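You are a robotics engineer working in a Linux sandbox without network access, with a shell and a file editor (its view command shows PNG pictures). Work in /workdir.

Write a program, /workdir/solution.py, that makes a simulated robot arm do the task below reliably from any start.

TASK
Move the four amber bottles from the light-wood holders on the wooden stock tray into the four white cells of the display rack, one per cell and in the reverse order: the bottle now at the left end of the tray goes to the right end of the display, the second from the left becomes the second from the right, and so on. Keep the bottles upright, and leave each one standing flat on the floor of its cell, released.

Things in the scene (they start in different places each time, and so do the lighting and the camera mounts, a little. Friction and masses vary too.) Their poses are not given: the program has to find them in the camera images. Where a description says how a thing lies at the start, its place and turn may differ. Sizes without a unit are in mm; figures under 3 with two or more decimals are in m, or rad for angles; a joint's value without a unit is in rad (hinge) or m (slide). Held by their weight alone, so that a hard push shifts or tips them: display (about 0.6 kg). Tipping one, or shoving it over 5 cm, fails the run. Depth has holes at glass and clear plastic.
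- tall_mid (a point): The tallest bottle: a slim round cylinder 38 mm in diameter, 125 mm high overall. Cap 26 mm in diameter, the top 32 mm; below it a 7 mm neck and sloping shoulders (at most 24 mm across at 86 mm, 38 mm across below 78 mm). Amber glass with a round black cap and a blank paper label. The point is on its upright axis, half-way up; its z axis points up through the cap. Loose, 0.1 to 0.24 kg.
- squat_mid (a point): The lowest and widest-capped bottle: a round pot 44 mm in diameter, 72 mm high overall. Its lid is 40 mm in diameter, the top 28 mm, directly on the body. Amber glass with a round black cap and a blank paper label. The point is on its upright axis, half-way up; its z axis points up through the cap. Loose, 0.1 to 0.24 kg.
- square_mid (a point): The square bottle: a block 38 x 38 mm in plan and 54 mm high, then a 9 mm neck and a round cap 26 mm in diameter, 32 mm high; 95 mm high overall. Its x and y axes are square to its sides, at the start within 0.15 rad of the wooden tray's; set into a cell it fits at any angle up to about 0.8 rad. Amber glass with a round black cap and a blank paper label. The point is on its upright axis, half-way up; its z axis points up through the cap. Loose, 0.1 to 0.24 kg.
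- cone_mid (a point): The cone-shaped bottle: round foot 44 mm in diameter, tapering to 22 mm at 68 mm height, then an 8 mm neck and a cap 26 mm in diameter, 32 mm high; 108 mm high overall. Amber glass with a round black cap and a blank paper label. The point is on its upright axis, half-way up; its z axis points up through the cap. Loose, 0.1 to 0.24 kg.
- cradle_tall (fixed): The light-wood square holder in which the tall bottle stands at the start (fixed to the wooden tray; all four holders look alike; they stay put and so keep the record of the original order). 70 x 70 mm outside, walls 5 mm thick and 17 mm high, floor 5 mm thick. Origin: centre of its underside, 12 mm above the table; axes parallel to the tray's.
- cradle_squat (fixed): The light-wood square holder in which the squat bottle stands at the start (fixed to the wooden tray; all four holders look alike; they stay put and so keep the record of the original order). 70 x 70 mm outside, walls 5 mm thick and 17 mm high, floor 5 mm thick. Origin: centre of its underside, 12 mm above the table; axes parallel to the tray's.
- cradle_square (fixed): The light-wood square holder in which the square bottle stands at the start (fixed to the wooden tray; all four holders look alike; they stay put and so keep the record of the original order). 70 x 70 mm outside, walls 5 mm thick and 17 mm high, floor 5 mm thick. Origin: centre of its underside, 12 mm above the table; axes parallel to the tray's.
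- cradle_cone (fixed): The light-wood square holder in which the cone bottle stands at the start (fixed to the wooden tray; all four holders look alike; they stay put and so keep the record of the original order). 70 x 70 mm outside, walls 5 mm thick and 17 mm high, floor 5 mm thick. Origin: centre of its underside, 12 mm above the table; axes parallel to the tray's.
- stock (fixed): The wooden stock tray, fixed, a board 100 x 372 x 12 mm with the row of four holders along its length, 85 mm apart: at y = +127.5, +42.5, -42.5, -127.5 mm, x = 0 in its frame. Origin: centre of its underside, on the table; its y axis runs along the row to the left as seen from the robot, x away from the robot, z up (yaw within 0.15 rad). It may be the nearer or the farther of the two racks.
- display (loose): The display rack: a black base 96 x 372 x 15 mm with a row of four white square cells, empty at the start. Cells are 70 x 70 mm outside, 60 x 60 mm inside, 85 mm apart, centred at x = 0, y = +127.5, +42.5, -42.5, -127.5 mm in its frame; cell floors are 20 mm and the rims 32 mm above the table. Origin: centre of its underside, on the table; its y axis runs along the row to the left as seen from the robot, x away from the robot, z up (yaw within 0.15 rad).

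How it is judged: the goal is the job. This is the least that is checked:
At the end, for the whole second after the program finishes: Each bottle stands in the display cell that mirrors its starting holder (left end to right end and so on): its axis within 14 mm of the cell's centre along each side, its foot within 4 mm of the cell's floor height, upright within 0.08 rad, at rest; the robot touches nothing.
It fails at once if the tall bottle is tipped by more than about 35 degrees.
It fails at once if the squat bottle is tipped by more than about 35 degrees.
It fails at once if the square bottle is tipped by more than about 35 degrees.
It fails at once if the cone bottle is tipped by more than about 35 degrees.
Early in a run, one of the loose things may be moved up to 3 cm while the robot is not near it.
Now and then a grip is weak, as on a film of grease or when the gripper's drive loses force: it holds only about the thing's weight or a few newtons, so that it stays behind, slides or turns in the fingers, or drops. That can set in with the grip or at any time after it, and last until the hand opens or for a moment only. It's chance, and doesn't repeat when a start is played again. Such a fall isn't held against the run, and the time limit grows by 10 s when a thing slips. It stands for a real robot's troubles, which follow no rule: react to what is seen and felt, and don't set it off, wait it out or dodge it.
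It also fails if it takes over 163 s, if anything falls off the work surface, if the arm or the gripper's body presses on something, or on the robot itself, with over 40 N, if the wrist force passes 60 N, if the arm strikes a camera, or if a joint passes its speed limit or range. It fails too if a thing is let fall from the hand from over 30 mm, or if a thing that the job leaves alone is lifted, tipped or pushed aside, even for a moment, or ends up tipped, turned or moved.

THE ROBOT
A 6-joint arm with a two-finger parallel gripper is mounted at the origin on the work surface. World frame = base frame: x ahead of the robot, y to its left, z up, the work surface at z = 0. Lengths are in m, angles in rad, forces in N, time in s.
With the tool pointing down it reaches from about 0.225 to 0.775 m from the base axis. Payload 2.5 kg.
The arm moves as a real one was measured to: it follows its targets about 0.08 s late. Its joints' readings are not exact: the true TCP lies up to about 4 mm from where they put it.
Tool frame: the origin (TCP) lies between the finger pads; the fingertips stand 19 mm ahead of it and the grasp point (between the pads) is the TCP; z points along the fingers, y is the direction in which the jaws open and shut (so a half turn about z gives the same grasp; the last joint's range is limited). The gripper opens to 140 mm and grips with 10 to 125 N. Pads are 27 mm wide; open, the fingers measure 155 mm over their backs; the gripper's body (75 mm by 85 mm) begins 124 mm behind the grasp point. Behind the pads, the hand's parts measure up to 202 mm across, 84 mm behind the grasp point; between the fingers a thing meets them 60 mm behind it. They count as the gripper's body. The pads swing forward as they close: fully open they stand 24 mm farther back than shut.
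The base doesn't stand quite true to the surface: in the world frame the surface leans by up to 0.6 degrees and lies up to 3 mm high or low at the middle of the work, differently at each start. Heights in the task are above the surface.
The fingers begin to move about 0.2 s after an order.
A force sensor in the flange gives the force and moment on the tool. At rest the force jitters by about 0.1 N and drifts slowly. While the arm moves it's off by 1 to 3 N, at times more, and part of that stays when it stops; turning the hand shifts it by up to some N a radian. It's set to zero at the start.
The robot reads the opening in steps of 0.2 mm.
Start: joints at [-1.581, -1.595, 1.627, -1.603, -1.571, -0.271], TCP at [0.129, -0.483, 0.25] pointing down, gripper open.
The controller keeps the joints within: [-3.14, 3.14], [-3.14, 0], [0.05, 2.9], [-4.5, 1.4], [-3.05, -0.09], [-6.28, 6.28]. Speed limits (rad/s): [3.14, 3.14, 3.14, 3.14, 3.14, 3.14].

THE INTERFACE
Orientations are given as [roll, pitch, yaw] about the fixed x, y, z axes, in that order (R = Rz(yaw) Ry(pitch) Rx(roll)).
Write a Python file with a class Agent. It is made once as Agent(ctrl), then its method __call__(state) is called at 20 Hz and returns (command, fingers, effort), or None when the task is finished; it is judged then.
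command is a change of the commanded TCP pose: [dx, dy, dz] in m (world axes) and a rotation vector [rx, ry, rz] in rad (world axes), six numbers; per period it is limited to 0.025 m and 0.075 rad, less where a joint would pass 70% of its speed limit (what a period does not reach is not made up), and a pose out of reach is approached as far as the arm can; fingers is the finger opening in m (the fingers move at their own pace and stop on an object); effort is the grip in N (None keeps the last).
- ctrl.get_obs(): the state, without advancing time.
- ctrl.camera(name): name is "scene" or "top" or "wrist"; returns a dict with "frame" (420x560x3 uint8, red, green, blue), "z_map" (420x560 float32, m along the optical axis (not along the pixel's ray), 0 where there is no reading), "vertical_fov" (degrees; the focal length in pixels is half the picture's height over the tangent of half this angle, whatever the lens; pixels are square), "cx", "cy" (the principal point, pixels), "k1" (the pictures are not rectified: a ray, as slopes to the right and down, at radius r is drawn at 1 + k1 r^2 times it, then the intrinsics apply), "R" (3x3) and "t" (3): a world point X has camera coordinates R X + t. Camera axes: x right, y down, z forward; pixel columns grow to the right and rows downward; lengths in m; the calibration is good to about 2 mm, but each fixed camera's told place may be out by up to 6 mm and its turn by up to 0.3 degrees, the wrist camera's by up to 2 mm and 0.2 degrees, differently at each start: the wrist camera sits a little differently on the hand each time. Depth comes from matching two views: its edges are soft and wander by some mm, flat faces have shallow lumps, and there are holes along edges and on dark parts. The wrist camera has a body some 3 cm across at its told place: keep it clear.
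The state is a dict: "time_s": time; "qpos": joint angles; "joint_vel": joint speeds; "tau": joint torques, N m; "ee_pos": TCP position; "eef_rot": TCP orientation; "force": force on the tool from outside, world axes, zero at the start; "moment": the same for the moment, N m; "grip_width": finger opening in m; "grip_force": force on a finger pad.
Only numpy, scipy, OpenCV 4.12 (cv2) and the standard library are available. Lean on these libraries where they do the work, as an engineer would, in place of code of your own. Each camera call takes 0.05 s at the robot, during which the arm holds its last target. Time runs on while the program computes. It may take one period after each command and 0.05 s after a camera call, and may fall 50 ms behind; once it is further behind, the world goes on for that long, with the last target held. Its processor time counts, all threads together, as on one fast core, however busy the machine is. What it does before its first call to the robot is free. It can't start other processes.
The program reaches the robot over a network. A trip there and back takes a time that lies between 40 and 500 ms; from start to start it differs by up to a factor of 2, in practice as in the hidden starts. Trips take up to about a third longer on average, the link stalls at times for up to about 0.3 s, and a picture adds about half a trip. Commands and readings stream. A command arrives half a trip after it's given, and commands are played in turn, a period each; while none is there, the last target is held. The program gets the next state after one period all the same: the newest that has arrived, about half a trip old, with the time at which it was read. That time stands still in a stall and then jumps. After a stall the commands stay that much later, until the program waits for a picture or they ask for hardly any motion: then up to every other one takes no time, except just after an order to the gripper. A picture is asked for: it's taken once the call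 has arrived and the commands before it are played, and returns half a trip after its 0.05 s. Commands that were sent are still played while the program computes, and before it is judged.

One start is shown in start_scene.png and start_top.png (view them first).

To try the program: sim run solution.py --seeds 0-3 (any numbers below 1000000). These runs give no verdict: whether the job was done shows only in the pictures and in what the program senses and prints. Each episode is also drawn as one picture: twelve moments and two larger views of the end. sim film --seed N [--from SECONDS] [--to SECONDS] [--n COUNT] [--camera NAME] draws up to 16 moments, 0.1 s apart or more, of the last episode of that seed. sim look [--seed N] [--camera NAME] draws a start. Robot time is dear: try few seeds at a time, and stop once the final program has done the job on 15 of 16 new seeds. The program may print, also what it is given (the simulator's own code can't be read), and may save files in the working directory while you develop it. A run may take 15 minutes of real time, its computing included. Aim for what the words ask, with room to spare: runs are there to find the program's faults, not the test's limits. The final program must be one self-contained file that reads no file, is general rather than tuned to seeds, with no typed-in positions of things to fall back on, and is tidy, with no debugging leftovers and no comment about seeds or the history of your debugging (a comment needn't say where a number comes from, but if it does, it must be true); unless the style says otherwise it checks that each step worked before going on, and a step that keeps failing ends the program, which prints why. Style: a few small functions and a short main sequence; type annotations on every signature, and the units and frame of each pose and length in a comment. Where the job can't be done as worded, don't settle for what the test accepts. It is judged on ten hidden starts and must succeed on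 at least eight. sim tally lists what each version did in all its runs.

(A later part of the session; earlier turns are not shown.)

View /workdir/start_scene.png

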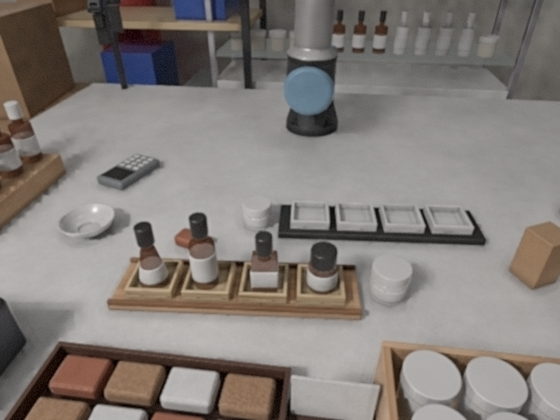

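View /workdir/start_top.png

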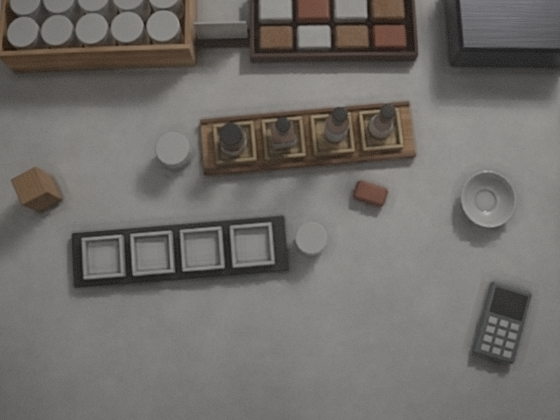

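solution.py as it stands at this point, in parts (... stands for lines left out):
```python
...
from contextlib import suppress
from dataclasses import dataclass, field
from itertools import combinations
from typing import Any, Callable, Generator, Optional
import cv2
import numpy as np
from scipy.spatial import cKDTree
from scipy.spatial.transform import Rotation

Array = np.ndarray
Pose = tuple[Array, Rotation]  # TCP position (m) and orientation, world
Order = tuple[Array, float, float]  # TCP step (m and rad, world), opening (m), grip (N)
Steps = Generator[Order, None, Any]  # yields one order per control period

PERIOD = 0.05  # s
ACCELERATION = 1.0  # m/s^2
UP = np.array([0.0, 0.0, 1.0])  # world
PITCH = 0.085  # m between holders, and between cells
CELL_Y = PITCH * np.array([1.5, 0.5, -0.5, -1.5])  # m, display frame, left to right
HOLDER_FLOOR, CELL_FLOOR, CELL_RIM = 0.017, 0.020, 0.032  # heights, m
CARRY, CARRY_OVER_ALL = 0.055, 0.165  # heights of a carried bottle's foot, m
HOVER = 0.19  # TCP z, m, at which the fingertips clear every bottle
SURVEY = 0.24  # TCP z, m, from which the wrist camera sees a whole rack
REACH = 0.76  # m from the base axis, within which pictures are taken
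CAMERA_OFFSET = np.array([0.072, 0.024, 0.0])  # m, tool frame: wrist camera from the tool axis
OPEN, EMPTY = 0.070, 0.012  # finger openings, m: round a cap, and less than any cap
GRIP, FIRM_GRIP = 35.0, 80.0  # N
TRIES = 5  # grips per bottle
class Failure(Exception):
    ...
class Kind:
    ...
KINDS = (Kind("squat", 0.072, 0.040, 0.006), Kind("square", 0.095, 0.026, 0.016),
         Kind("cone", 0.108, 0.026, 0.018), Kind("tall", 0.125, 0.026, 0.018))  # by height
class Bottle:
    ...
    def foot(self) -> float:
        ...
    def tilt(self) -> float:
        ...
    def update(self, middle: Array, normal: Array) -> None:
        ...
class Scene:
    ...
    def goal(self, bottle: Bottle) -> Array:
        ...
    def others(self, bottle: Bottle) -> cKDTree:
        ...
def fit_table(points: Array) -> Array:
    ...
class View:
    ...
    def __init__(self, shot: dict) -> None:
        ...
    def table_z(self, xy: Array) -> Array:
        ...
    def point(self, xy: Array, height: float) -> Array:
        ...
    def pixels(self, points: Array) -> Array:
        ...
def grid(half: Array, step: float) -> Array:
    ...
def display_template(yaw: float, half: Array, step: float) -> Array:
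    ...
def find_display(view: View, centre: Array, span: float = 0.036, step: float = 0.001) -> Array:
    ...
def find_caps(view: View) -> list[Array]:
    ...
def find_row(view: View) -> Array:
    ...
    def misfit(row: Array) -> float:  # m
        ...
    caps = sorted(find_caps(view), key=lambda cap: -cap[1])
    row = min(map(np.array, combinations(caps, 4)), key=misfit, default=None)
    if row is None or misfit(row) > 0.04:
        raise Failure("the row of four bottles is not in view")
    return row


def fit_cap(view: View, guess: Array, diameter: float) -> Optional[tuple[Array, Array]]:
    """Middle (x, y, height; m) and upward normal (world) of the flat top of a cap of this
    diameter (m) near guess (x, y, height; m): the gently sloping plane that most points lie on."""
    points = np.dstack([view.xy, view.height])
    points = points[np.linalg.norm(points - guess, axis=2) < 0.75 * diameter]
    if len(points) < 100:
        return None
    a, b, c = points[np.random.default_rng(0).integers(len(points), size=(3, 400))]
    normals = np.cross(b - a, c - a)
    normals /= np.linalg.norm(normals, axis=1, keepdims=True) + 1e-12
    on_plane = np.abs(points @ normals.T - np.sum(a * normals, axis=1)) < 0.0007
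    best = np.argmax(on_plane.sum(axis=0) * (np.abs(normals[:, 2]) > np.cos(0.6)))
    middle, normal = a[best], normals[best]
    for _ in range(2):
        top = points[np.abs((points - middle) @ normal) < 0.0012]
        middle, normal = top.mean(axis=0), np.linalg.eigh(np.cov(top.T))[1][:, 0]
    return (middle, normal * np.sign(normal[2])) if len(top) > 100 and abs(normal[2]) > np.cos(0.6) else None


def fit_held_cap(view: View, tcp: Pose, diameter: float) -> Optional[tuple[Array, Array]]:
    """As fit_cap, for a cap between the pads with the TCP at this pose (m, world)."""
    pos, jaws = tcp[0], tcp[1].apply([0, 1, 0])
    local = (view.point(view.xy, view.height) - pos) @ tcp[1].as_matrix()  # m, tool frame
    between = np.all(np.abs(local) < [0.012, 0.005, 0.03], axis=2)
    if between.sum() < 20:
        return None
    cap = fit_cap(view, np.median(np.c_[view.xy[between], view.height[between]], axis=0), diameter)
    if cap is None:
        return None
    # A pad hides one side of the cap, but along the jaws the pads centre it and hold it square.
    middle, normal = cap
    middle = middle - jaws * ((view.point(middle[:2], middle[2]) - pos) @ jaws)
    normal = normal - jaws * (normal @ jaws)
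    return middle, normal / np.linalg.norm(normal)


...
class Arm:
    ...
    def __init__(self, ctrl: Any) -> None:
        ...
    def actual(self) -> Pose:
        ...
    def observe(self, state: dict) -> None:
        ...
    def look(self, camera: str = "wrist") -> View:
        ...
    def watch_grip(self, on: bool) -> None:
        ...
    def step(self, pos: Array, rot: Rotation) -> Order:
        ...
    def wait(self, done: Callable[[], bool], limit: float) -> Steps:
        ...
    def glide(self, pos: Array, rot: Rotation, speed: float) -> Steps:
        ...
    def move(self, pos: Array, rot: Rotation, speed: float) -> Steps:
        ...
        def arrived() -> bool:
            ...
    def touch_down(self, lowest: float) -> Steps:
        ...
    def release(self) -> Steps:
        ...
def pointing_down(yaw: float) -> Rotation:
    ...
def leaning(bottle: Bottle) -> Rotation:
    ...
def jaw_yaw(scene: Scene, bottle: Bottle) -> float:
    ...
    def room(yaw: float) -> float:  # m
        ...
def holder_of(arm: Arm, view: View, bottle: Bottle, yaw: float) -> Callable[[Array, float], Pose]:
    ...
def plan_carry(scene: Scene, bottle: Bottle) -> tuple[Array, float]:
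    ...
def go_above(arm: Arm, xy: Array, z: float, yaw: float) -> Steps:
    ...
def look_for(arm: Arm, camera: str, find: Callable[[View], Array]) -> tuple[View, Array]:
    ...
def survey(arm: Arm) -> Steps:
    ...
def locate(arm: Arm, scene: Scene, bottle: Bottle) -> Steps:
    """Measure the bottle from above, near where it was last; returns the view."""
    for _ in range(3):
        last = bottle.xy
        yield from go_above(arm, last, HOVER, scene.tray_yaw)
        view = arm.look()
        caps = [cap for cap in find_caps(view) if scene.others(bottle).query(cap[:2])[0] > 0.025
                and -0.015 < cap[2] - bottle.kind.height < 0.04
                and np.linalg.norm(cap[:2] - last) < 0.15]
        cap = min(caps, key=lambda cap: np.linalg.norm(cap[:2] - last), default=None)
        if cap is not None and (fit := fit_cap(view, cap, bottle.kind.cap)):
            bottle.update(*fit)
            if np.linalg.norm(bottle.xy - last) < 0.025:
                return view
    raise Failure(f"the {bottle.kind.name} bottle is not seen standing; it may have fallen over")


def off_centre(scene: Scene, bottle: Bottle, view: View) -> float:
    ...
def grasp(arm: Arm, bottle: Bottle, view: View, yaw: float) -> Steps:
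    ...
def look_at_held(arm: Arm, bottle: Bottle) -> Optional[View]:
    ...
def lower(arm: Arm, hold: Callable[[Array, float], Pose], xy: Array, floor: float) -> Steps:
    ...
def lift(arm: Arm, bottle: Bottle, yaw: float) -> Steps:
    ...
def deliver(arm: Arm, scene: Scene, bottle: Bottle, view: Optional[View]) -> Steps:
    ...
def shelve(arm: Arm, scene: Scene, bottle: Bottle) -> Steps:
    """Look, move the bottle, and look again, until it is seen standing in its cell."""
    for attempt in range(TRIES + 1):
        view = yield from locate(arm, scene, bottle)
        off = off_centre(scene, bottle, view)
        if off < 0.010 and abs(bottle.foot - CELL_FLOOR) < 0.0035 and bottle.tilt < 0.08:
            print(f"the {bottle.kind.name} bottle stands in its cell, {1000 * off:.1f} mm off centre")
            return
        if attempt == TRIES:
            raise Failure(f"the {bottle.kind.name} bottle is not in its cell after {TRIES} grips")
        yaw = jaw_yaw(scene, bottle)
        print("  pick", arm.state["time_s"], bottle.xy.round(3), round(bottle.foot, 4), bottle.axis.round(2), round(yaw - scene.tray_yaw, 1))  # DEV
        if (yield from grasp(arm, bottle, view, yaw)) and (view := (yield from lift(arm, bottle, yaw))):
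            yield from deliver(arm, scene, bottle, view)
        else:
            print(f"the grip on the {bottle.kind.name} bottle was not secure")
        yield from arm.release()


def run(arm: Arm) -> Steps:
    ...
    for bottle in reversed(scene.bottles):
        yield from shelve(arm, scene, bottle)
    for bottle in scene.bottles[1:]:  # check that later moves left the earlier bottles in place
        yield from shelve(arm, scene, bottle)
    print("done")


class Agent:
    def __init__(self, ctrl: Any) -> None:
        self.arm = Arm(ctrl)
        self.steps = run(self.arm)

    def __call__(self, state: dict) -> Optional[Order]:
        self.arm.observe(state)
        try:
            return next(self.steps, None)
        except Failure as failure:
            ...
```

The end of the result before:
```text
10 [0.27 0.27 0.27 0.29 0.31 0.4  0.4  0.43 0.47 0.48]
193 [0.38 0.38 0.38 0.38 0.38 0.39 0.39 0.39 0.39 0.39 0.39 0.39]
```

```bash
cd /workdir; mv dev/r_*.stream dev/old/; python3 - <<'E'
s=open('solution.py').read()
def rep(a,b):
    global s
    assert s.count(a)==1,a
    s=s.replace(a,b)
a=s.index("def fit_cap"); b=s.index("    points = np.dstack([view.xy, view.height])")
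s=s[:a]+'''def fit_cap(view: View, guess: Array, diameter: float, least_width: float) -> Optional[Cap]:
    """The top of a cap of this diameter (m) near guess (x, y, height; m): the gently sloping
    plane that most points lie on. None if that flat is narrower than least_width (m)."""
'''+s[b:]
a=s.index("        middle, normal = top.mean(axis=0), np.linalg.eigh"); b=s.index("def fit_held_cap")
s=s[:a]+'''        variances, axes = np.linalg.eigh(np.cov(top.T))
        middle, normal = top.mean(axis=0), axes[:, 0] * np.sign(axes[2, 0])
    width = 4 * np.sqrt(variances[1])  # m, of a disc with this spread
    return (middle, normal) if width > least_width and normal[2] > np.cos(0.6) else None


'''+s[b:]
rep("diameter: float) -> Optional[tuple[Array, Array]]:","diameter: float) -> Optional[Cap]:")
rep('''    cap = fit_cap(view, np.median(np.c_[view.xy[between], view.height[between]], axis=0), diameter)
''','''    guess = np.median(np.c_[view.xy[between], view.height[between]], axis=0)
    cap = fit_cap(view, guess, diameter, least_width=0.005)
''')
rep('''        if cap is not None and (fit := fit_cap(view, cap, bottle.kind.cap)):''','''        # The side of a lying cap is a narrower flat than the top of a standing one.
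        if cap is not None and (fit := fit_cap(view, cap, bottle.kind.cap, 0.68 * bottle.kind.cap)):''')
rep("Order = tuple","Cap = tuple[Array, Array]  # a cap's top: middle (x, y, height; m) and unit normal, world\nOrder = tuple")
rep('''    """Look, move the bottle''','''    """Look, move the bottle''')
rep('''        if (yield from grasp(arm, bottle, view, yaw)) and (view := (yield from lift(arm, bottle, yaw))):
''','''        gripped = yield from grasp(arm, bottle, view, yaw)
        if gripped and (view := (yield from lift(arm, bottle, yaw))):
''')
rep('''class Agent:
''','''class Agent:
    """Plays the main sequence, one order per call."""

''')
s=''.join(l for l in s.splitlines(True) if '# DEV' not in l)
open('solution.py','w').write(s)
E
cat solution.py; awk 'length>104' solution.py
```

```text
"""Move four bottles from the stock tray into the display rack, in reverse order.

Each bottle is gripped by its cap, carried low, set down by touch and checked by camera.
Lengths are in m, angles in rad, forces in N, times in s. "xy" and "z" are in the world
(base) frame; a "height" is measured up from the table surface that the camera sees.
"""
from contextlib import suppress
from dataclasses import dataclass, field
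from itertools import combinations
from typing import Any, Callable, Generator, Optional

import cv2
import numpy as np
from scipy.spatial import cKDTree
from scipy.spatial.transform import Rotation

Array = np.ndarray
Pose = tuple[Array, Rotation]  # TCP position (m) and orientation, world
Cap = tuple[Array, Array]  # a cap's top: middle (x, y, height; m) and unit normal, world
Order = tuple[Array, float, float]  # TCP step (m and rad, world), opening (m), grip (N)
Steps = Generator[Order, None, Any]  # yields one order per control period

PERIOD = 0.05  # s
ACCELERATION = 1.0  # m/s^2
UP = np.array([0.0, 0.0, 1.0])  # world
PITCH = 0.085  # m between holders, and between cells
CELL_Y = PITCH * np.array([1.5, 0.5, -0.5, -1.5])  # m, display frame, left to right
HOLDER_FLOOR, CELL_FLOOR, CELL_RIM = 0.017, 0.020, 0.032  # heights, m
CARRY, CARRY_OVER_ALL = 0.055, 0.165  # heights of a carried bottle's foot, m
HOVER = 0.19  # TCP z, m, at which the fingertips clear every bottle
SURVEY = 0.24  # TCP z, m, from which the wrist camera sees a whole rack
REACH = 0.76  # m from the base axis, within which pictures are taken
CAMERA_OFFSET = np.array([0.072, 0.024, 0.0])  # m, tool frame: wrist camera from the tool axis
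OPEN, EMPTY = 0.070, 0.012  # finger openings, m: round a cap, and less than any cap
GRIP, FIRM_GRIP = 35.0, 80.0  # N
TRIES = 5  # grips per bottle


class Failure(Exception):
    """A step failed for good; the message says why."""


@dataclass(frozen=True)
class Kind:
    name: str
    height: float  # m, overall
    cap: float  # m, diameter
    bite: float  # m, along the axis from the top of the cap down to the TCP


KINDS = (Kind("squat", 0.072, 0.040, 0.006), Kind("square", 0.095, 0.026, 0.016),
         Kind("cone", 0.108, 0.026, 0.018), Kind("tall", 0.125, 0.026, 0.018))  # by height


@dataclass
class Bottle:
    """A bottle as last seen."""
    kind: Kind
    cell: int  # its goal, as an index into CELL_Y
    xy: Array  # m, world: middle of the top of the cap
    top: float  # height of that point, m
    axis: Array = field(default_factory=UP.copy)  # unit vector from foot to cap, world

    @property
    def foot(self) -> float:
        """Height of the middle of the foot, m."""
        return self.top - self.kind.height * self.axis[2]

    @property
    def tilt(self) -> float:
        """Angle from upright, rad."""
        return float(np.arccos(self.axis[2]))

    def update(self, middle: Array, normal: Array) -> None:
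        """Take in the middle (x, y, height; m) and the normal (world) of the cap's top."""
        self.xy, self.top = middle[:2], middle[2]
        self.axis = normal if normal[2] < np.cos(0.08) else UP  # less tilt is depth noise


@dataclass
class Scene:
    bottles: list[Bottle]  # left to right on the tray
    tray_yaw: float  # rad, world
    display: Array  # x, y (m) and yaw (rad), world
    clutter: Array  # n x 2, m, world: points of other things that a carried bottle could hit

    def goal(self, bottle: Bottle) -> Array:
        """Centre of the bottle's cell: xy, m, world."""
        yaw = self.display[2]
        return self.display[:2] + CELL_Y[bottle.cell] * np.array([-np.sin(yaw), np.cos(yaw)])

    def others(self, bottle: Bottle) -> cKDTree:
        """Where the other bottles stand: xy, m, world."""
        return cKDTree([other.xy for other in self.bottles if other is not bottle])


# ---------------------------------------------------------------- seeing

def fit_table(points: Array) -> Array:
    """Table plane z = a x + b y + c as (a, b, c), from n x 3 points (m, world)."""
    points = points[np.abs(points[:, 2]) < 0.03]
    basis = np.c_[points[:, :2], np.ones(len(points))]
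    plane = np.array([0.0, 0.0, np.percentile(points[:, 2], 30)])
    for tolerance in (0.008, 0.006, 0.004, 0.003):
        near = np.abs(basis @ plane - points[:, 2]) < tolerance
        plane = np.linalg.lstsq(basis[near], points[near, 2], rcond=None)[0]
    return plane


class View:
    """One picture, with each pixel's xy and height (m, NaN without depth) and brightness."""

    def __init__(self, shot: dict) -> None:
        depth = np.where(shot["z_map"] > 0, shot["z_map"], np.nan)
        rows, cols = depth.shape
        focal = rows / 2 / np.tan(np.radians(shot["vertical_fov"]) / 2)
        self.lens = np.array([[focal, 0, shot["cx"]], [0, focal, shot["cy"]], [0, 0, 1]])
        self.k1, self.R, self.t = shot["k1"], shot["R"], shot["t"]
        pixels = np.mgrid[:cols, :rows].T.reshape(-1, 1, 2).astype(np.float32)
        rays = cv2.undistortPoints(pixels, self.lens, np.array([self.k1, 0, 0, 0]))
        seen = np.dstack([rays.reshape(rows, cols, 2) * depth[..., None], depth])  # m, camera
        points = (seen - self.t) @ self.R  # m, world
        self.plane = fit_table(points[::4, ::4].reshape(-1, 3))
        self.xy = points[..., :2]
        self.height = points[..., 2] - self.table_z(self.xy)
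        value = shot["frame"].max(axis=2).astype(np.float32)
        self.bright = value / np.median(value[np.abs(self.height) < 0.003])  # the table is 1

    def table_z(self, xy: Array) -> Array:
        """World z (m) of the table at xy (m, world)."""
        return xy @ self.plane[:2] + self.plane[2]

    def point(self, xy: Array, height: float) -> Array:
        """The world point(s), m, at this height (m) over xy (m, world)."""
        return np.concatenate([xy, (self.table_z(xy) + height)[..., None]], axis=-1)

    def pixels(self, points: Array) -> Array:
        """Column and row at which points (m, world) are drawn."""
        seen = points @ self.R.T + self.t
        rays = seen[..., :2] / seen[..., 2:]
        rays *= 1 + self.k1 * np.sum(rays ** 2, axis=-1, keepdims=True)
        return (rays * self.lens[0, 0] + self.lens[:2, 2]).astype(np.float32)


def grid(half: Array, step: float) -> Array:
    """Grid of xy offsets, step (m) apart within +-half (m), indexed [x, y]."""
    nx, ny = np.round(half / step).astype(int)
    return np.moveaxis(np.mgrid[-nx:nx + 1, -ny:ny + 1], 0, -1) * step


def display_template(yaw: float, half: Array, step: float) -> Array:
    """The display at a world yaw on grid(half, step): +1 on the black base, -1 just beside it."""
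    local = grid(half, step) @ Rotation.from_euler("z", yaw).as_matrix()[:2, :2]  # m, display frame
    x, y = np.abs(local[..., 0]), np.abs(local[..., 1])
    off_cell = np.maximum(x, np.abs(np.abs(y - PITCH) - PITCH / 2)) - 0.035  # m outside a cell
    off_base = np.maximum(x - 0.048, y - 0.186)  # m outside the base
    black = np.clip(np.minimum(off_cell, -off_base) / step, -1, 1)
    return (black * (off_cell > -0.005) * (off_base < 0.004)).astype(np.float32)


def find_display(view: View, centre: Array, span: float = 0.036, step: float = 0.001) -> Array:
    """The display's x, y (m) and yaw, world; sought within span (m) of centre, to step (m)."""
    half = np.array([0.105, 0.205])  # m, holds the display at any yaw tried
    dark = np.clip((0.6 - view.bright) / 0.15, -1, 1)
    dark[cv2.dilate((view.height > 0.045).astype(np.uint8), np.ones((7, 7))) > 0] = 0  # in the way
    # Half-way up the cell walls (height 0.0235), parallax widens a cell equally on both sides.
    where = view.pixels(view.point(centre + grid(half + span, step), 0.0235))
    plan = cv2.remap(dark, where, None, cv2.INTER_LINEAR)
    matches = []
    for yaw in np.arange(-0.3, 0.301, 10 * step):
        template = display_template(yaw, half, step)
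        scores = cv2.matchTemplate(plan, template, cv2.TM_CCORR) / np.abs(template).sum()
        _, score, _, (col, row) = cv2.minMaxLoc(scores)
        shift = step * (np.array([row, col]) - np.array(scores.shape) // 2)  # m, world
        matches.append((score, *(centre + shift), yaw))
    score, *pose = max(matches)
    if score < 0.08:
        raise Failure("the display is not in view")
    return np.array(pose)


def find_caps(view: View) -> list[Array]:
    """Middle of the top of every black cap in view: x, y (m, world) and height (m)."""
    mask = (view.height > 0.06) & (view.height < 0.16) & (view.bright < 0.65)
    _, labels = cv2.connectedComponents(mask.astype(np.uint8))
    caps = []
    for label in np.flatnonzero(np.bincount(labels.ravel())[1:] >= 60) + 1:
        xy, height = view.xy[labels == label], view.height[labels == label]
        top = height > np.percentile(height, 85) - 0.005
        radii = 2 * np.sqrt(np.abs(np.linalg.eigvalsh(np.cov(xy[top].T))))  # m
        if radii[0] > 0.005 and radii[1] < 0.025:
            caps.append(np.r_[xy[top].mean(axis=0), np.median(height[top])])
    return caps


def find_row(view: View) -> Array:
    """The four caps on the tray, left to right: rows of x, y (m, world) and height (m)."""
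    def misfit(row: Array) -> float:  # m
        gaps = -np.diff(row[:, :2], axis=0)
        heights = np.sort(row[:, 2]) - HOLDER_FLOOR - [kind.height for kind in KINDS]
        return np.linalg.norm(gaps - [0, PITCH], axis=1).mean() + np.abs(heights).mean()

    caps = sorted(find_caps(view), key=lambda cap: -cap[1])
    row = min(map(np.array, combinations(caps, 4)), key=misfit, default=None)
    if row is None or misfit(row) > 0.04:
        raise Failure("the row of four bottles is not in view")
    return row


def fit_cap(view: View, guess: Array, diameter: float, least_width: float) -> Optional[Cap]:
    """The top of a cap of this diameter (m) near guess (x, y, height; m): the gently sloping
    plane that most points lie on. None if that flat is narrower than least_width (m)."""
    points = np.dstack([view.xy, view.height])
    points = points[np.linalg.norm(points - guess, axis=2) < 0.75 * diameter]
    if len(points) < 100:
        return None
    a, b, c = points[np.random.default_rng(0).integers(len(points), size=(3, 400))]
    normals = np.cross(b - a, c - a)
    normals /= np.linalg.norm(normals, axis=1, keepdims=True) + 1e-12
    on_plane = np.abs(points @ normals.T - np.sum(a * normals, axis=1)) < 0.0007
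    best = np.argmax(on_plane.sum(axis=0) * (np.abs(normals[:, 2]) > np.cos(0.6)))
    middle, normal = a[best], normals[best]
    for _ in range(2):
        top = points[np.abs((points - middle) @ normal) < 0.0012]
        variances, axes = np.linalg.eigh(np.cov(top.T))
        middle, normal = top.mean(axis=0), axes[:, 0] * np.sign(axes[2, 0])
    width = 4 * np.sqrt(variances[1])  # m, of a disc with this spread
    return (middle, normal) if width > least_width and normal[2] > np.cos(0.6) else None


def fit_held_cap(view: View, tcp: Pose, diameter: float) -> Optional[Cap]:
    """As fit_cap, for a cap between the pads with the TCP at this pose (m, world)."""
    pos, jaws = tcp[0], tcp[1].apply([0, 1, 0])
    local = (view.point(view.xy, view.height) - pos) @ tcp[1].as_matrix()  # m, tool frame
    between = np.all(np.abs(local) < [0.012, 0.005, 0.03], axis=2)
    if between.sum() < 20:
        return None
    guess = np.median(np.c_[view.xy[between], view.height[between]], axis=0)
    cap = fit_cap(view, guess, diameter, least_width=0.005)
    if cap is None:
        return None
    # A pad hides one side of the cap, but along the jaws the pads centre it and hold it square.
    middle, normal = cap
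    middle = middle - jaws * ((view.point(middle[:2], middle[2]) - pos) @ jaws)
    normal = normal - jaws * (normal @ jaws)
    return middle, normal / np.linalg.norm(normal)


# ---------------------------------------------------------------- moving

class Arm:
    """The newest state, and the TCP pose (m, world) and finger order commanded so far."""

    def __init__(self, ctrl: Any) -> None:
        self.ctrl = ctrl
        self.state = ctrl.get_obs()
        self.opening, self.effort = 0.14, GRIP  # m, N
        self.pos, self.rot = self.actual()
        self.pad_force: Optional[float] = None  # N expected while a bottle is watched
        self.slipped = False

    def actual(self) -> Pose:
        """The TCP pose (m, world) that the joints report."""
        return np.array(self.state["ee_pos"]), Rotation.from_euler("xyz", self.state["eef_rot"])

    def observe(self, state: dict) -> None:
        """Take in a state. A change of a watched pad force is a slip: grip harder."""
        self.state = state
        if self.pad_force is not None and abs(state["grip_force"] / self.pad_force - 1) > 0.07:
            self.slipped, self.effort = True, FIRM_GRIP

    def look(self, camera: str = "wrist") -> View:
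        """Take a picture, and the state that goes with it."""
        shot = self.ctrl.camera(camera)
        self.observe(self.ctrl.get_obs())
        return View(shot)

    def watch_grip(self, on: bool) -> None:
        """Start afresh, or stop, watching the pad force for a slip."""
        self.pad_force = max(self.state["grip_force"], 2.0) if on else None
        self.slipped = False

    def step(self, pos: Array, rot: Rotation) -> Order:
        """The order that takes the commanded pose to pos (m, world) and rot in one period."""
        change = np.r_[pos - self.pos, (rot * self.rot.inv()).as_rotvec()]
        self.pos, self.rot = pos, rot
        return change, self.opening, self.effort

    def wait(self, done: Callable[[], bool], limit: float) -> Steps:
        """Hold still until done(), for at most limit (s); returns done()."""
        for _ in range(round(limit / PERIOD)):
            yield self.step(self.pos, self.rot)
            if done():
                return True
        return False

    def glide(self, pos: Array, rot: Rotation, speed: float) -> Steps:
        """Send a straight move to pos (m, world) at up to speed (m/s); brake early on a slip."""
        start, first = self.pos, self.rot
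        turn = (rot * first.inv()).as_rotvec()
        length = max(np.linalg.norm(pos - start), 0.3 * np.linalg.norm(turn))  # m; 1 rad as 0.3 m
        gone, end, now, gain = 0.0, length, 0.0, ACCELERATION * PERIOD  # m, m, m/s, m/s
        while end - gone > 1e-5:
            if self.slipped:
                end = min(end, gone + now ** 2 / (2 * ACCELERATION))
            braking = np.sqrt(2 * ACCELERATION * (end - gone) + gain ** 2 / 4) - gain / 2
            now = min(now + gain, speed, braking)
            gone = min(gone + now * PERIOD, end)
            share = gone / length
            yield self.step(start + share * (pos - start), Rotation.from_rotvec(share * turn) * first)

    def move(self, pos: Array, rot: Rotation, speed: float) -> Steps:
        """Glide to pos (m, world) at up to speed (m/s) and check that the arm comes to rest there."""
        def arrived() -> bool:
            return (np.linalg.norm(self.state["ee_pos"] - self.pos) < 0.0015
                    and np.abs(self.state["joint_vel"]).max() < 0.02)

        for _ in range(2):
            yield from self.glide(pos, rot, speed)
            if (yield from self.wait(arrived, 2.0)):
                return
            self.pos, self.rot = self.actual()  # the controller dropped part of the move
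        raise Failure(f"the arm cannot reach {pos.round(3)}")

    def touch_down(self, lowest: float) -> Steps:
        """Creep down until something bears the load, or to TCP z = lowest (m, world)."""
        unloaded = self.state["force"][2]
        for _ in range(round(10 / PERIOD)):
            if self.state["force"][2] - unloaded > 4.0 or self.pos[2] <= lowest:
                break
            # Leading the last reading by at most 1.5 mm bounds the force however late it is.
            z = max(self.pos[2] - 0.0005, self.state["ee_pos"][2] - 0.0015)
            yield self.step(np.r_[self.pos[:2], z], self.rot)
        yield self.step(np.r_[self.pos[:2], self.state["ee_pos"][2]], self.rot)

    def release(self) -> Steps:
        """Let go and rise clear. An empty hand rises first, so as not to brush a dropped bottle."""
        above = np.r_[self.pos[:2], max(HOVER, self.pos[2])]  # m, world
        self.watch_grip(False)
        if self.state["grip_width"] < EMPTY:
            yield from self.move(above, self.rot, 0.25)
        self.opening, self.effort = OPEN, GRIP
        if not (yield from self.wait(lambda: self.state["grip_width"] > OPEN - 0.005, 3.0)):
            raise Failure("the fingers do not open")
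        yield from self.glide(above, self.rot, 0.25)


# ---------------------------------------------------------------- planning

def pointing_down(yaw: float) -> Rotation:
    """Tool orientation (world) with the jaws across a rack at this yaw, the camera to the right."""
    return Rotation.from_euler("xyz", [np.pi, 0, yaw - np.pi / 2])


def leaning(bottle: Bottle) -> Rotation:
    """The rotation (world) from upright to the bottle's axis."""
    return Rotation.align_vectors(bottle.axis, UP)[0]


def jaw_yaw(scene: Scene, bottle: Bottle) -> float:
    """The world yaw nearest to the tray's at which the open hand keeps clear of other bottles."""
    def room(yaw: float) -> float:  # m
        hand = bottle.xy + np.outer(np.linspace(-0.07, 0.07, 9), [np.cos(yaw), np.sin(yaw)])
        return min(scene.others(bottle).query(hand)[0].min(), 0.045)

    return max(scene.tray_yaw + np.array([0, 0.4, -0.4, 0.8, -0.8, 1.2, -1.2]), key=room)


def holder_of(arm: Arm, view: View, bottle: Bottle, yaw: float) -> Callable[[Array, float], Pose]:
    """A function from a foot's xy (m, world) and height (m) to the TCP pose that holds the
    bottle upright there, with the jaws at this world yaw."""
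    jaws = -(leaning(bottle).inv() * arm.rot).apply([0, 1, 0])
    turn = Rotation.from_euler("z", yaw - np.arctan2(jaws[1], jaws[0])) * leaning(bottle).inv()
    offset, rot = turn.apply(arm.pos - view.point(bottle.xy, bottle.top)), turn * arm.rot
    return lambda xy, foot: (view.point(xy, foot + bottle.kind.height) + offset, rot)


def plan_carry(scene: Scene, bottle: Bottle) -> tuple[Array, float]:
    """A via point (m, world) on the way to the cell, and the foot height (m) to carry at:
    low and round things where possible, so that a bottle that slips does not fall far."""
    start, goal = bottle.xy, scene.goal(bottle)
    around = (start + goal) / 2 + grid(np.abs(goal - start) / 2 + 0.08, 0.01).reshape(-1, 2)
    vias = np.vstack([goal, around])
    share = np.linspace(0, 1, 20)[:, None, None]
    paths = np.concatenate([start + share * (vias - start), vias + share * (goal - vias)])
    to_clutter = cKDTree(scene.clutter).query(paths, distance_upper_bound=0.08)[0]
    room = np.minimum(scene.others(bottle).query(paths)[0] - 0.075, to_clutter - 0.05)  # m to spare
    shortfall = np.maximum(min(0.0, room[0, 0], room[-1, 0]) - room.min(axis=0), 0)
    length = np.linalg.norm(vias - start, axis=1) + np.linalg.norm(goal - vias, axis=1)
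    cost = length + 30 * shortfall - 2 * np.minimum(to_clutter.min(axis=0), 0.07)  # m
    cost[0] -= 0.02  # the direct way saves a stop
    best = np.argmin(cost)
    return vias[best], CARRY if shortfall[best] < 0.005 else CARRY_OVER_ALL


# ---------------------------------------------------------------- the job

def go_above(arm: Arm, xy: Array, z: float, yaw: float) -> Steps:
    """Bring the wrist camera above xy (m, world), with the TCP at z (m, world)."""
    rot = pointing_down(yaw)
    tcp = xy - rot.apply(CAMERA_OFFSET)[:2]  # m, world
    yield from arm.move(np.r_[tcp * min(1.0, REACH / np.linalg.norm(tcp)), z], rot, 0.3)


def look_for(arm: Arm, camera: str, find: Callable[[View], Array]) -> tuple[View, Array]:
    """A view and what find makes of it, from up to three pictures."""
    for _ in range(2):
        with suppress(Failure):
            return (view := arm.look(camera)), find(view)
    return (view := arm.look(camera)), find(view)


def survey(arm: Arm) -> Steps:
    """Find both racks with the top camera and measure them with the wrist's; returns the Scene."""
    top, rough_row = look_for(arm, "top", find_row)
    display = find_display(top, np.nanmedian(top.xy, axis=(0, 1)), 0.33, 0.002)
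    yaw = -np.arctan(np.polyfit(rough_row[:, 1], rough_row[:, 0], 1)[0])
    aside = np.array([0, -0.06])  # m, world: the wrist camera sees farther left than right
    yield from go_above(arm, display[:2] + aside, SURVEY, display[2])
    _, display = look_for(arm, "wrist", lambda view: find_display(view, display[:2], 0.055))
    yield from go_above(arm, rough_row[:, :2].mean(axis=0) + aside, SURVEY, yaw)
    _, row = look_for(arm, "wrist", find_row)
    clutter = top.xy[top.height > CARRY - 0.017]
    clutter = clutter[cKDTree(rough_row[:, :2]).query(clutter)[0] > 0.045]
    clutter += np.median(row - rough_row, axis=0)[:2]  # the top camera's error
    ranks = np.argsort(np.argsort(row[:, 2]))
    bottles = [Bottle(KINDS[ranks[i]], 3 - i, row[i, :2], row[i, 2]) for i in range(4)]
    return Scene(bottles, yaw, display, clutter)


def locate(arm: Arm, scene: Scene, bottle: Bottle) -> Steps:
    """Measure the bottle from above, near where it was last; returns the view."""
    for _ in range(3):
        last = bottle.xy
        yield from go_above(arm, last, HOVER, scene.tray_yaw)
        view = arm.look()
        caps = [cap for cap in find_caps(view) if scene.others(bottle).query(cap[:2])[0] > 0.025
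                and -0.015 < cap[2] - bottle.kind.height < 0.04
                and np.linalg.norm(cap[:2] - last) < 0.15]
        cap = min(caps, key=lambda cap: np.linalg.norm(cap[:2] - last), default=None)
        # The side of a lying cap is a narrower flat than the top of a standing one.
        if cap is not None and (fit := fit_cap(view, cap, bottle.kind.cap, 0.68 * bottle.kind.cap)):
            bottle.update(*fit)
            if np.linalg.norm(bottle.xy - last) < 0.025:
                return view
    raise Failure(f"the {bottle.kind.name} bottle is not seen standing; it may have fallen over")


def off_centre(scene: Scene, bottle: Bottle, view: View) -> float:
    """Distance (m) from the cap to the middle of its cell; measures the display anew if near."""
    if np.linalg.norm(bottle.xy - scene.goal(bottle)) < 0.04:
        scene.display = find_display(view, scene.display[:2])
    return float(np.linalg.norm(bottle.xy - scene.goal(bottle)))


def grasp(arm: Arm, bottle: Bottle, view: View, yaw: float) -> Steps:
    """Close on the cap along the bottle's axis, jaws at this world yaw; returns whether it holds."""
    pos = view.point(bottle.xy, bottle.top) - bottle.kind.bite * bottle.axis  # m, world
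    rot = leaning(bottle) * pointing_down(yaw)
    arm.opening = OPEN
    yield from arm.glide(pos + bottle.axis * (HOVER - pos[2]) / bottle.axis[2], rot, 0.3)
    yield from arm.move(pos, rot, 0.2)
    arm.opening = 0.0
    yield from arm.wait(lambda: arm.state["grip_force"] > GRIP / 2 or arm.state["grip_width"] < EMPTY, 2.0)
    closed = arm.state["time_s"]
    yield from arm.wait(lambda: arm.state["time_s"] > closed + PERIOD, 1.0)  # past the impact
    return abs(arm.state["grip_width"] - bottle.kind.cap) < 0.005 and arm.state["grip_force"] > 0.8 * GRIP


def look_at_held(arm: Arm, bottle: Bottle) -> Optional[View]:
    """Measure the bottle in the hand and watch the grip from now on; None if the hand is empty."""
    arm.watch_grip(True)
    for _ in range(3):
        view = arm.look()
        if arm.state["grip_width"] < EMPTY:
            bottle.xy = arm.pos[:2]
            return None
        if fit := fit_held_cap(view, (arm.pos, arm.rot), bottle.kind.cap):
            bottle.update(*fit)
            return view
    raise Failure(f"the {bottle.kind.name} bottle is felt in the hand but not seen there")


def lower(arm: Arm, hold: Callable[[Array, float], Pose], xy: Array, floor: float) -> Steps:
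    """Stand the held bottle at xy (m, world) on a floor at this height (m), by touch.
    Returns False if a slip broke this off."""
    pos, rot = hold(xy, floor + CELL_RIM - CELL_FLOOR + 0.003)
    yield from arm.move(np.r_[pos[:2], min(pos[2], arm.pos[2])], rot, 0.1)
    if arm.slipped:
        return False
    arm.watch_grip(False)
    yield from arm.touch_down(hold(xy, floor - 0.003)[0][2])
    return True


def lift(arm: Arm, bottle: Bottle, yaw: float) -> Steps:
    """Lift the bottle, jaws at this world yaw; returns the view if it came up securely.
    If it slipped it is stood back, and None is returned."""
    origin, floor = bottle.xy, bottle.foot  # m
    arm.watch_grip(True)
    yield from arm.move(arm.pos + (CARRY - floor) * UP, arm.rot, 0.12)
    slipped = arm.slipped
    view = look_at_held(arm, bottle)
    if view and not (slipped or arm.slipped) and bottle.foot > CARRY - 0.005:
        return view
    for _ in range(TRIES):
        if view is None or bottle.foot < floor + 0.004:
            return None
        yield from lower(arm, holder_of(arm, view, bottle, yaw), origin, floor)
        view = look_at_held(arm, bottle)
    raise Failure(f"the slipping {bottle.kind.name} bottle cannot be stood back")


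def deliver(arm: Arm, scene: Scene, bottle: Bottle, view: Optional[View]) -> Steps:
    """Carry or lower the held bottle, looking after each move, until it is down or gone."""
    touched = False  # if it has touched but is not down, it is on a rim and must rise again
    for _ in range(3 * TRIES):
        if view is None:
            print(f"the {bottle.kind.name} bottle slid out of the hand")
            return
        if bottle.foot < CELL_FLOOR + 0.0035 and bottle.tilt < 0.12:
            return
        off = off_centre(scene, bottle, view)
        hold, goal = holder_of(arm, view, bottle, scene.display[2]), scene.goal(bottle)
        if off < 0.005 and bottle.tilt < 0.12 and not touched:
            touched = yield from lower(arm, hold, goal, CELL_FLOOR)
        else:
            touched = False
            via, height = plan_carry(scene, bottle)
            for xy in (bottle.xy, via, goal):
                yield from arm.glide(*hold(xy, height), 0.2)
            yield from arm.move(*hold(goal, CARRY), 0.2)
        view = look_at_held(arm, bottle)
    raise Failure(f"the {bottle.kind.name} bottle does not go down into its cell")


def shelve(arm: Arm, scene: Scene, bottle: Bottle) -> Steps:
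    """Look, move the bottle, and look again, until it is seen standing in its cell."""
    for attempt in range(TRIES + 1):
        view = yield from locate(arm, scene, bottle)
        off = off_centre(scene, bottle, view)
        if off < 0.010 and abs(bottle.foot - CELL_FLOOR) < 0.0035 and bottle.tilt < 0.08:
            print(f"the {bottle.kind.name} bottle stands in its cell, {1000 * off:.1f} mm off centre")
            return
        if attempt == TRIES:
            raise Failure(f"the {bottle.kind.name} bottle is not in its cell after {TRIES} grips")
        yaw = jaw_yaw(scene, bottle)
        gripped = yield from grasp(arm, bottle, view, yaw)
        if gripped and (view := (yield from lift(arm, bottle, yaw))):
            yield from deliver(arm, scene, bottle, view)
        else:
            print(f"the grip on the {bottle.kind.name} bottle was not secure")
        yield from arm.release()


def run(arm: Arm) -> Steps:
    """The main sequence."""
    scene = yield from survey(arm)
    for bottle in reversed(scene.bottles):
        yield from shelve(arm, scene, bottle)
    for bottle in scene.bottles[1:]:  # check that later moves left the earlier bottles in place
        yield from shelve(arm, scene, bottle)
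    print("done")


class Agent:
    """Plays the main sequence, one order per call."""

    def __init__(self, ctrl: Any) -> None:
        self.arm = Arm(ctrl)
        self.steps = run(self.arm)

    def __call__(self, state: dict) -> Optional[Order]:
        self.arm.observe(state)
        try:
            return next(self.steps, None)
        except Failure as failure:
            print(f"stopped: {failure}")
            return None
    yield from arm.wait(lambda: arm.state["grip_force"] > GRIP / 2 or arm.state["grip_width"] < EMPTY, 2.0)
    return abs(arm.state["grip_width"] - bottle.kind.cap) < 0.005 and arm.state["grip_force"] > 0.8 * GRIP
```

```bash
cd /workdir; python3 - <<'E'
s=open('solution.py').read()
def rep(a,b,n=1):
    global s
    assert s.count(a)==n,a
    s=s.replace(a,b)
rep('''arm.state["grip_force"] > GRIP / 2 or arm.state["grip_width"] < EMPTY, 2.0)''','''arm.state["grip_force"] > 2.0 or arm.state["grip_width"] < EMPTY, 2.0)''')
rep('''    return abs(arm.state["grip_width"] - bottle.kind.cap) < 0.005 and arm.state["grip_force"] > 0.8 * GRIP
''','''    on_cap = abs(arm.state["grip_width"] - bottle.kind.cap) < 0.005
    return on_cap and arm.state["grip_force"] > 0.8 * GRIP
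''')
rep("CARRY, CARRY_OVER_ALL =","DOWN = 0.005  # m: a foot seen this near to a floor's height is on it, not on a rim\nCARRY, CARRY_OVER_ALL =")
rep("floor + 0.004","floor + DOWN"); rep("CELL_FLOOR + 0.0035","CELL_FLOOR + DOWN"); rep("CELL_FLOOR) < 0.0035","CELL_FLOOR) < DOWN")
rep("holder_of(","hand_pose(",3)
rep('''    return lambda xy, foot: (view.point(xy, foot + bottle.kind.height) + offset, rot)
''','''
    def pose(xy: Array, foot: float) -> Pose:
        return view.point(xy, foot + bottle.kind.height) + offset, rot

    return pose
''')
rep('''            yield from arm.move(*hold(goal, CARRY), 0.2)
''','''            yield from arm.move(*hold(goal, CARRY), 0.2)
        if arm.slipped:
            print(f"the grip on the {bottle.kind.name} bottle changed on the way; looking again")
''')
rep('''    origin, floor = bottle.xy, bottle.foot  # m''','''    origin, floor = bottle.xy, bottle.foot  # m: xy, world, and height''')
rep('''bottle.axis = normal''','''bottle.axis = normal''',0)
rep('''    clutter = top.xy[top.height > CARRY - 0.017]
''','''    clutter = top.xy[top.height > CARRY - 0.017]  # m, world
''')
rep('''    start, goal = bottle.xy, scene.goal(bottle)
''','''    start, goal = bottle.xy, scene.goal(bottle)  # m, world
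''')
open('solution.py','w').write(s)
E
f(){ grep -v "drawn\|printed" | awk '/stands in/{o=o" "$8; next} /done|stopped/{print "    off mm:" o; o=""} {print}'; }; declare -f f > dev/f.sh; sim run solution.py --seeds 100-107 | f
```

```text
seed 100: ran (57.93 s, 4.49 s of it while the program computed)
  peaks (forces smoothed over 0.04 s; joint_speed as a share of its limit): {'wrist_N': 11.19, 'joint_speed': 0.38}
    off mm: 1.9 0.3 0.1 0.9 0.2 0.4 1.5
    done
seed 101: ran (60.68 s, 4.8 s of it while the program computed)
  peaks (forces smoothed over 0.04 s; joint_speed as a share of its limit): {'wrist_N': 17.15, 'joint_speed': 0.3}
    the grip on the tall bottle was not secure
    the grip on the squat bottle changed on the way; looking again
    off mm: 3.1 2.4 1.8 0.8 1.9 2.4 3.1
    done
seed 102: ran (55.58 s, 4.07 s of it while the program computed)
  peaks (forces smoothed over 0.04 s; joint_speed as a share of its limit): {'wrist_N': 9.71, 'joint_speed': 0.35}
    off mm: 3.4 2.3 1.1 0.1 1.2 2.4 3.5
    done
seed 103: ran (58.04 s, 4.72 s of it while the program computed)
  peaks (forces smoothed over 0.04 s; joint_speed as a share of its limit): {'wrist_N': 16.42, 'joint_speed': 0.29}
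    off mm: 1.7 2.0 2.1 0.2 2.0 1.4 1.8
    done
seed 104: ran (62.54 s, 4.51 s of it while the program computed)
  peaks (forces smoothed over 0.04 s; joint_speed as a share of its limit): {'wrist_N': 11.28, 'joint_speed': 0.36}
    off mm: 2.5 0.4 1.9 0.6 1.8 1.2 3.1
    done
seed 105: ran (64.61 s, 4.67 s of it while the program computed)
  peaks (forces smoothed over 0.04 s; joint_speed as a share of its limit): {'wrist_N': 11.14, 'joint_speed': 0.24}
    the grip on the square bottle was not secure
    off mm: 3.4 1.8 1.6 1.7 1.5 0.8 3.1
    done
seed 106: ran (61.73 s, 5.22 s of it while the program computed)
  peaks (forces smoothed over 0.04 s; joint_speed as a share of its limit): {'wrist_N': 21.17, 'joint_speed': 0.32}
    off mm: 1.7 1.5 2.2 0.4 1.3 1.5 1.5
    done
seed 107: ran (59.99 s, 5.02 s of it while the program computed)
  peaks (forces smoothed over 0.04 s; joint_speed as a share of its limit): {'wrist_N': 11.14, 'joint_speed': 0.3}
    off mm: 2.8 0.7 0.2 2.2 0.3 1.0 1.8
    done
8 run
```

```bash
cd /workdir; . dev/f.sh; sim run solution.py --seeds 108-115 | f; sim tally; python3 -c "
import cv2,numpy as np,glob
for n,r in (('a',range(100,108)),('b',range(108,116))):
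    im=[cv2.imread(glob.glob(f'pics/film_*_{k}.png')[0]) for k in r]
    o=[np.vstack([cv2.resize(i[:225,:300],(450,338))[95:290],cv2.resize(i[450:675,900:],(450,338))[95:290],np.full((8,450,3),255,np.uint8)]) for i in im]
    cv2.imwrite(f'dev/{n}.png',np.vstack([np.hstack(o[:4]),np.hstack(o[4:])]))
"
```

View /workdir/dev/a.png

View /workdir/dev/b.png

```text
seed 108: ran (63.48 s, 5.48 s of it while the program computed)
  peaks (forces smoothed over 0.04 s; joint_speed as a share of its limit): {'wrist_N': 10.45, 'joint_speed': 0.33}
    the grip on the squat bottle changed on the way; looking again
    the grip on the cone bottle changed on the way; looking again
    off mm: 2.1 0.9 2.6 0.8 1.6 1.3 2.2
    done
seed 109: ran (58.75 s, 5.29 s of it while the program computed)
  peaks (forces smoothed over 0.04 s; joint_speed as a share of its limit): {'wrist_N': 19.71, 'joint_speed': 0.34}
    off mm: 0.7 1.9 3.0 1.6 3.0 0.7 0.8
    done
seed 110: ran (72.63 s, 5.0 s of it while the program computed)
  peaks (forces smoothed over 0.04 s; joint_speed as a share of its limit): {'wrist_N': 19.08, 'joint_speed': 0.28}
    the grip on the cone bottle was not secure
    the grip on the squat bottle was not secure
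    off mm: 2.3 1.6 0.6 1.1 0.7 0.5 2.3
    done
seed 111: ran (61.34 s, 5.01 s of it while the program computed)
  peaks (forces smoothed over 0.04 s; joint_speed as a share of its limit): {'wrist_N': 10.35, 'joint_speed': 0.31}
    off mm: 2.0 1.0 0.9 1.3 1.1 0.7 1.5
    done
seed 112: ran (62.78 s, 5.05 s of it while the program computed)
  peaks (forces smoothed over 0.04 s; joint_speed as a share of its limit): {'wrist_N': 12.15, 'joint_speed': 0.3}
    off mm: 2.5 1.4 0.7 0.9 0.7 1.5 3.6
    done
seed 113: ran (76.5 s, 5.22 s of it while the program computed)
  peaks (forces smoothed over 0.04 s; joint_speed as a share of its limit): {'wrist_N': 16.65, 'joint_speed': 0.28}
    the grip on the cone bottle was not secure
    the grip on the squat bottle was not secure
    off mm: 2.6 2.4 1.7 1.9 1.9 1.9 2.9
    done
seed 114: ran (62.76 s, 5.22 s of it while the program computed)
  peaks (forces smoothed over 0.04 s; joint_speed as a share of its limit): {'wrist_N': 18.98, 'joint_speed': 0.29}
    the grip on the square bottle changed on the way; looking again
    the grip on the square bottle changed on the way; looking again
    off mm: 1.4 1.1 0.7 2.8 0.9 1.1 1.1
    done
seed 115: ran (56.25 s, 5.17 s of it while the program computed)
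  peaks (forces smoothed over 0.04 s; joint_speed as a share of its limit): {'wrist_N': 18.96, 'joint_speed': 0.3}
    off mm: 2.1 1.2 1.1 0.8 1.2 1.4 1.3
    done
8 run
version 1, dev/probe.py: 3 runs, on seeds 1-3; peak wrist force 0 N, highest fall 0 mm, largest shift of a thing to be left alone 0 mm
version 2, dev/v1.py: 1 runs, on seeds 1; peak wrist force 22 N, highest fall 0 mm, largest shift of a thing to be left alone 0 mm
version 3, dev/rec.py: 4 runs, on seeds 2-5; peak wrist force 19 N, highest fall 10 mm, largest shift of a thing to be left alone 0 mm
version 4, dev/rec.py: 4 runs, on seeds 6-9; peak wrist force 19 N, highest fall 0 mm, largest shift of a thing to be left alone 0 mm
version 5, dev/inj.py: 1 runs, on seeds 6; peak wrist force 14 N, highest fall 14 mm, largest shift of a thing to be left alone 0 mm
version 6, dev/inj.py: 1 runs, on seeds 4; peak wrist force 12 N, highest fall 25 mm, largest shift of a thing to be left alone 0 mm
version 7, dev/inj.py: 3 runs, on seeds 3-5; peak wrist force 20 N, highest fall 16 mm, largest shift of a thing to be left alone 0 mm
version 8, dev/inj.py: 1 runs, on seeds 5; peak wrist force 19 N, highest fall 27 mm, largest shift of a thing to be left alone 0 mm
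version 9, dev/rec.py: 6 runs, on seeds 10-15; peak wrist force 21 N, highest fall 0 mm, largest shift of a thing to be left alone 0 mm
version 10, dev/lean.py: 2 runs, on seeds 12-13; peak wrist force 17 N, highest fall 19 mm, largest shift of a thing to be left alone 0 mm
version 11, dev/lean.py: 1 runs, on seeds 12; peak wrist force 16 N, highest fall 7 mm, largest shift of a thing to be left alone 0 mm
version 12, solution.py as it stands: 16 runs, on seeds 100-115; peak wrist force 21 N, highest fall 0 mm, largest shift of a thing to be left alone 0 mm
```

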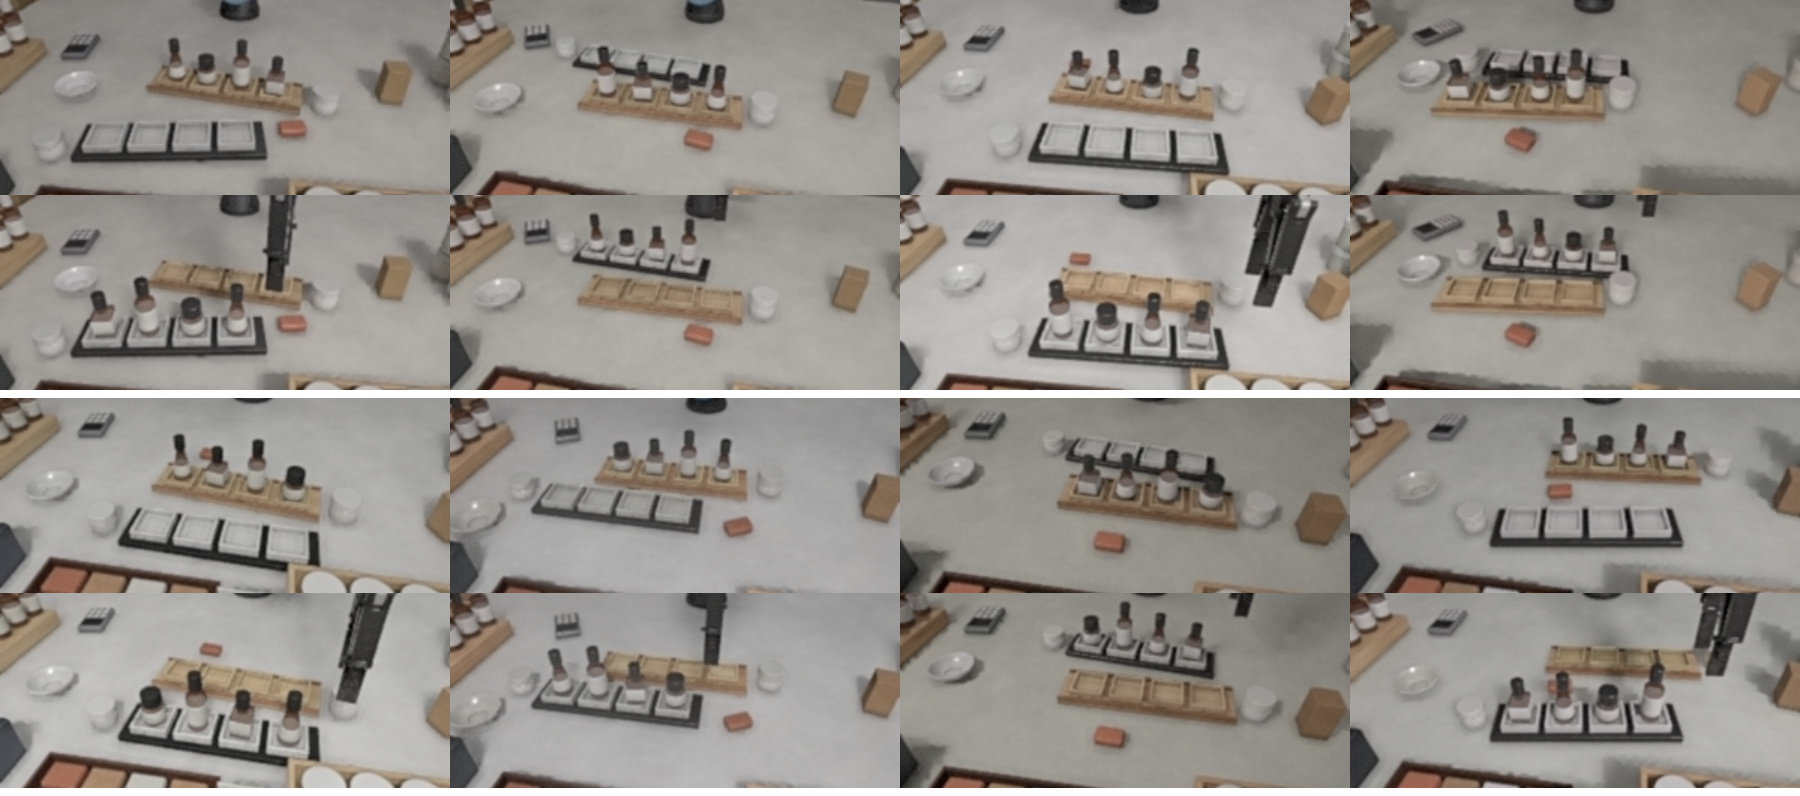

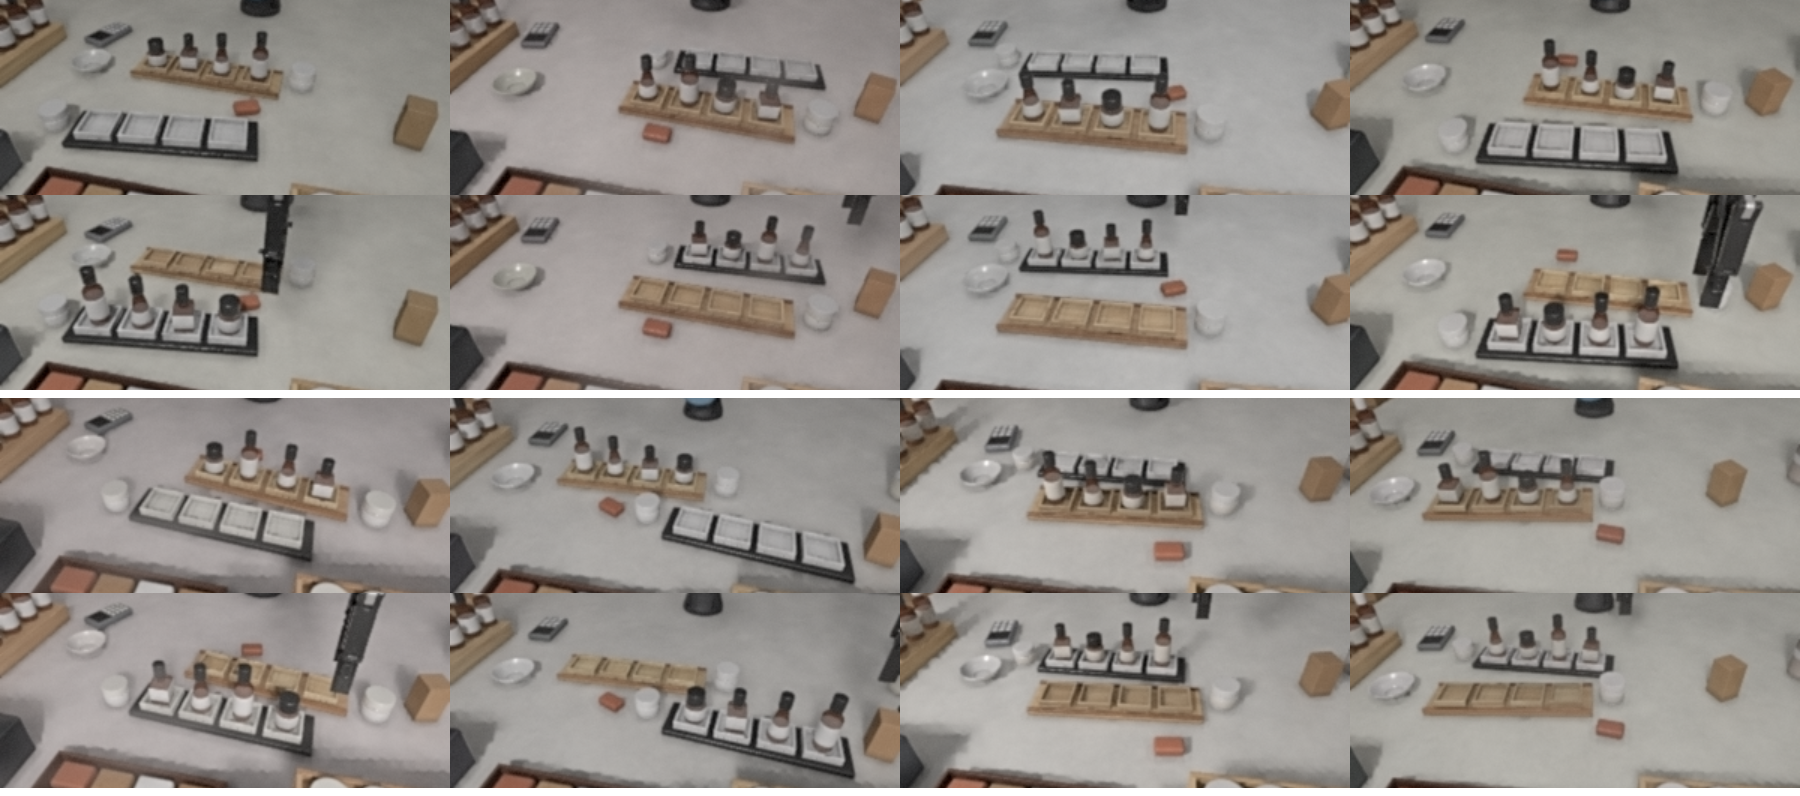

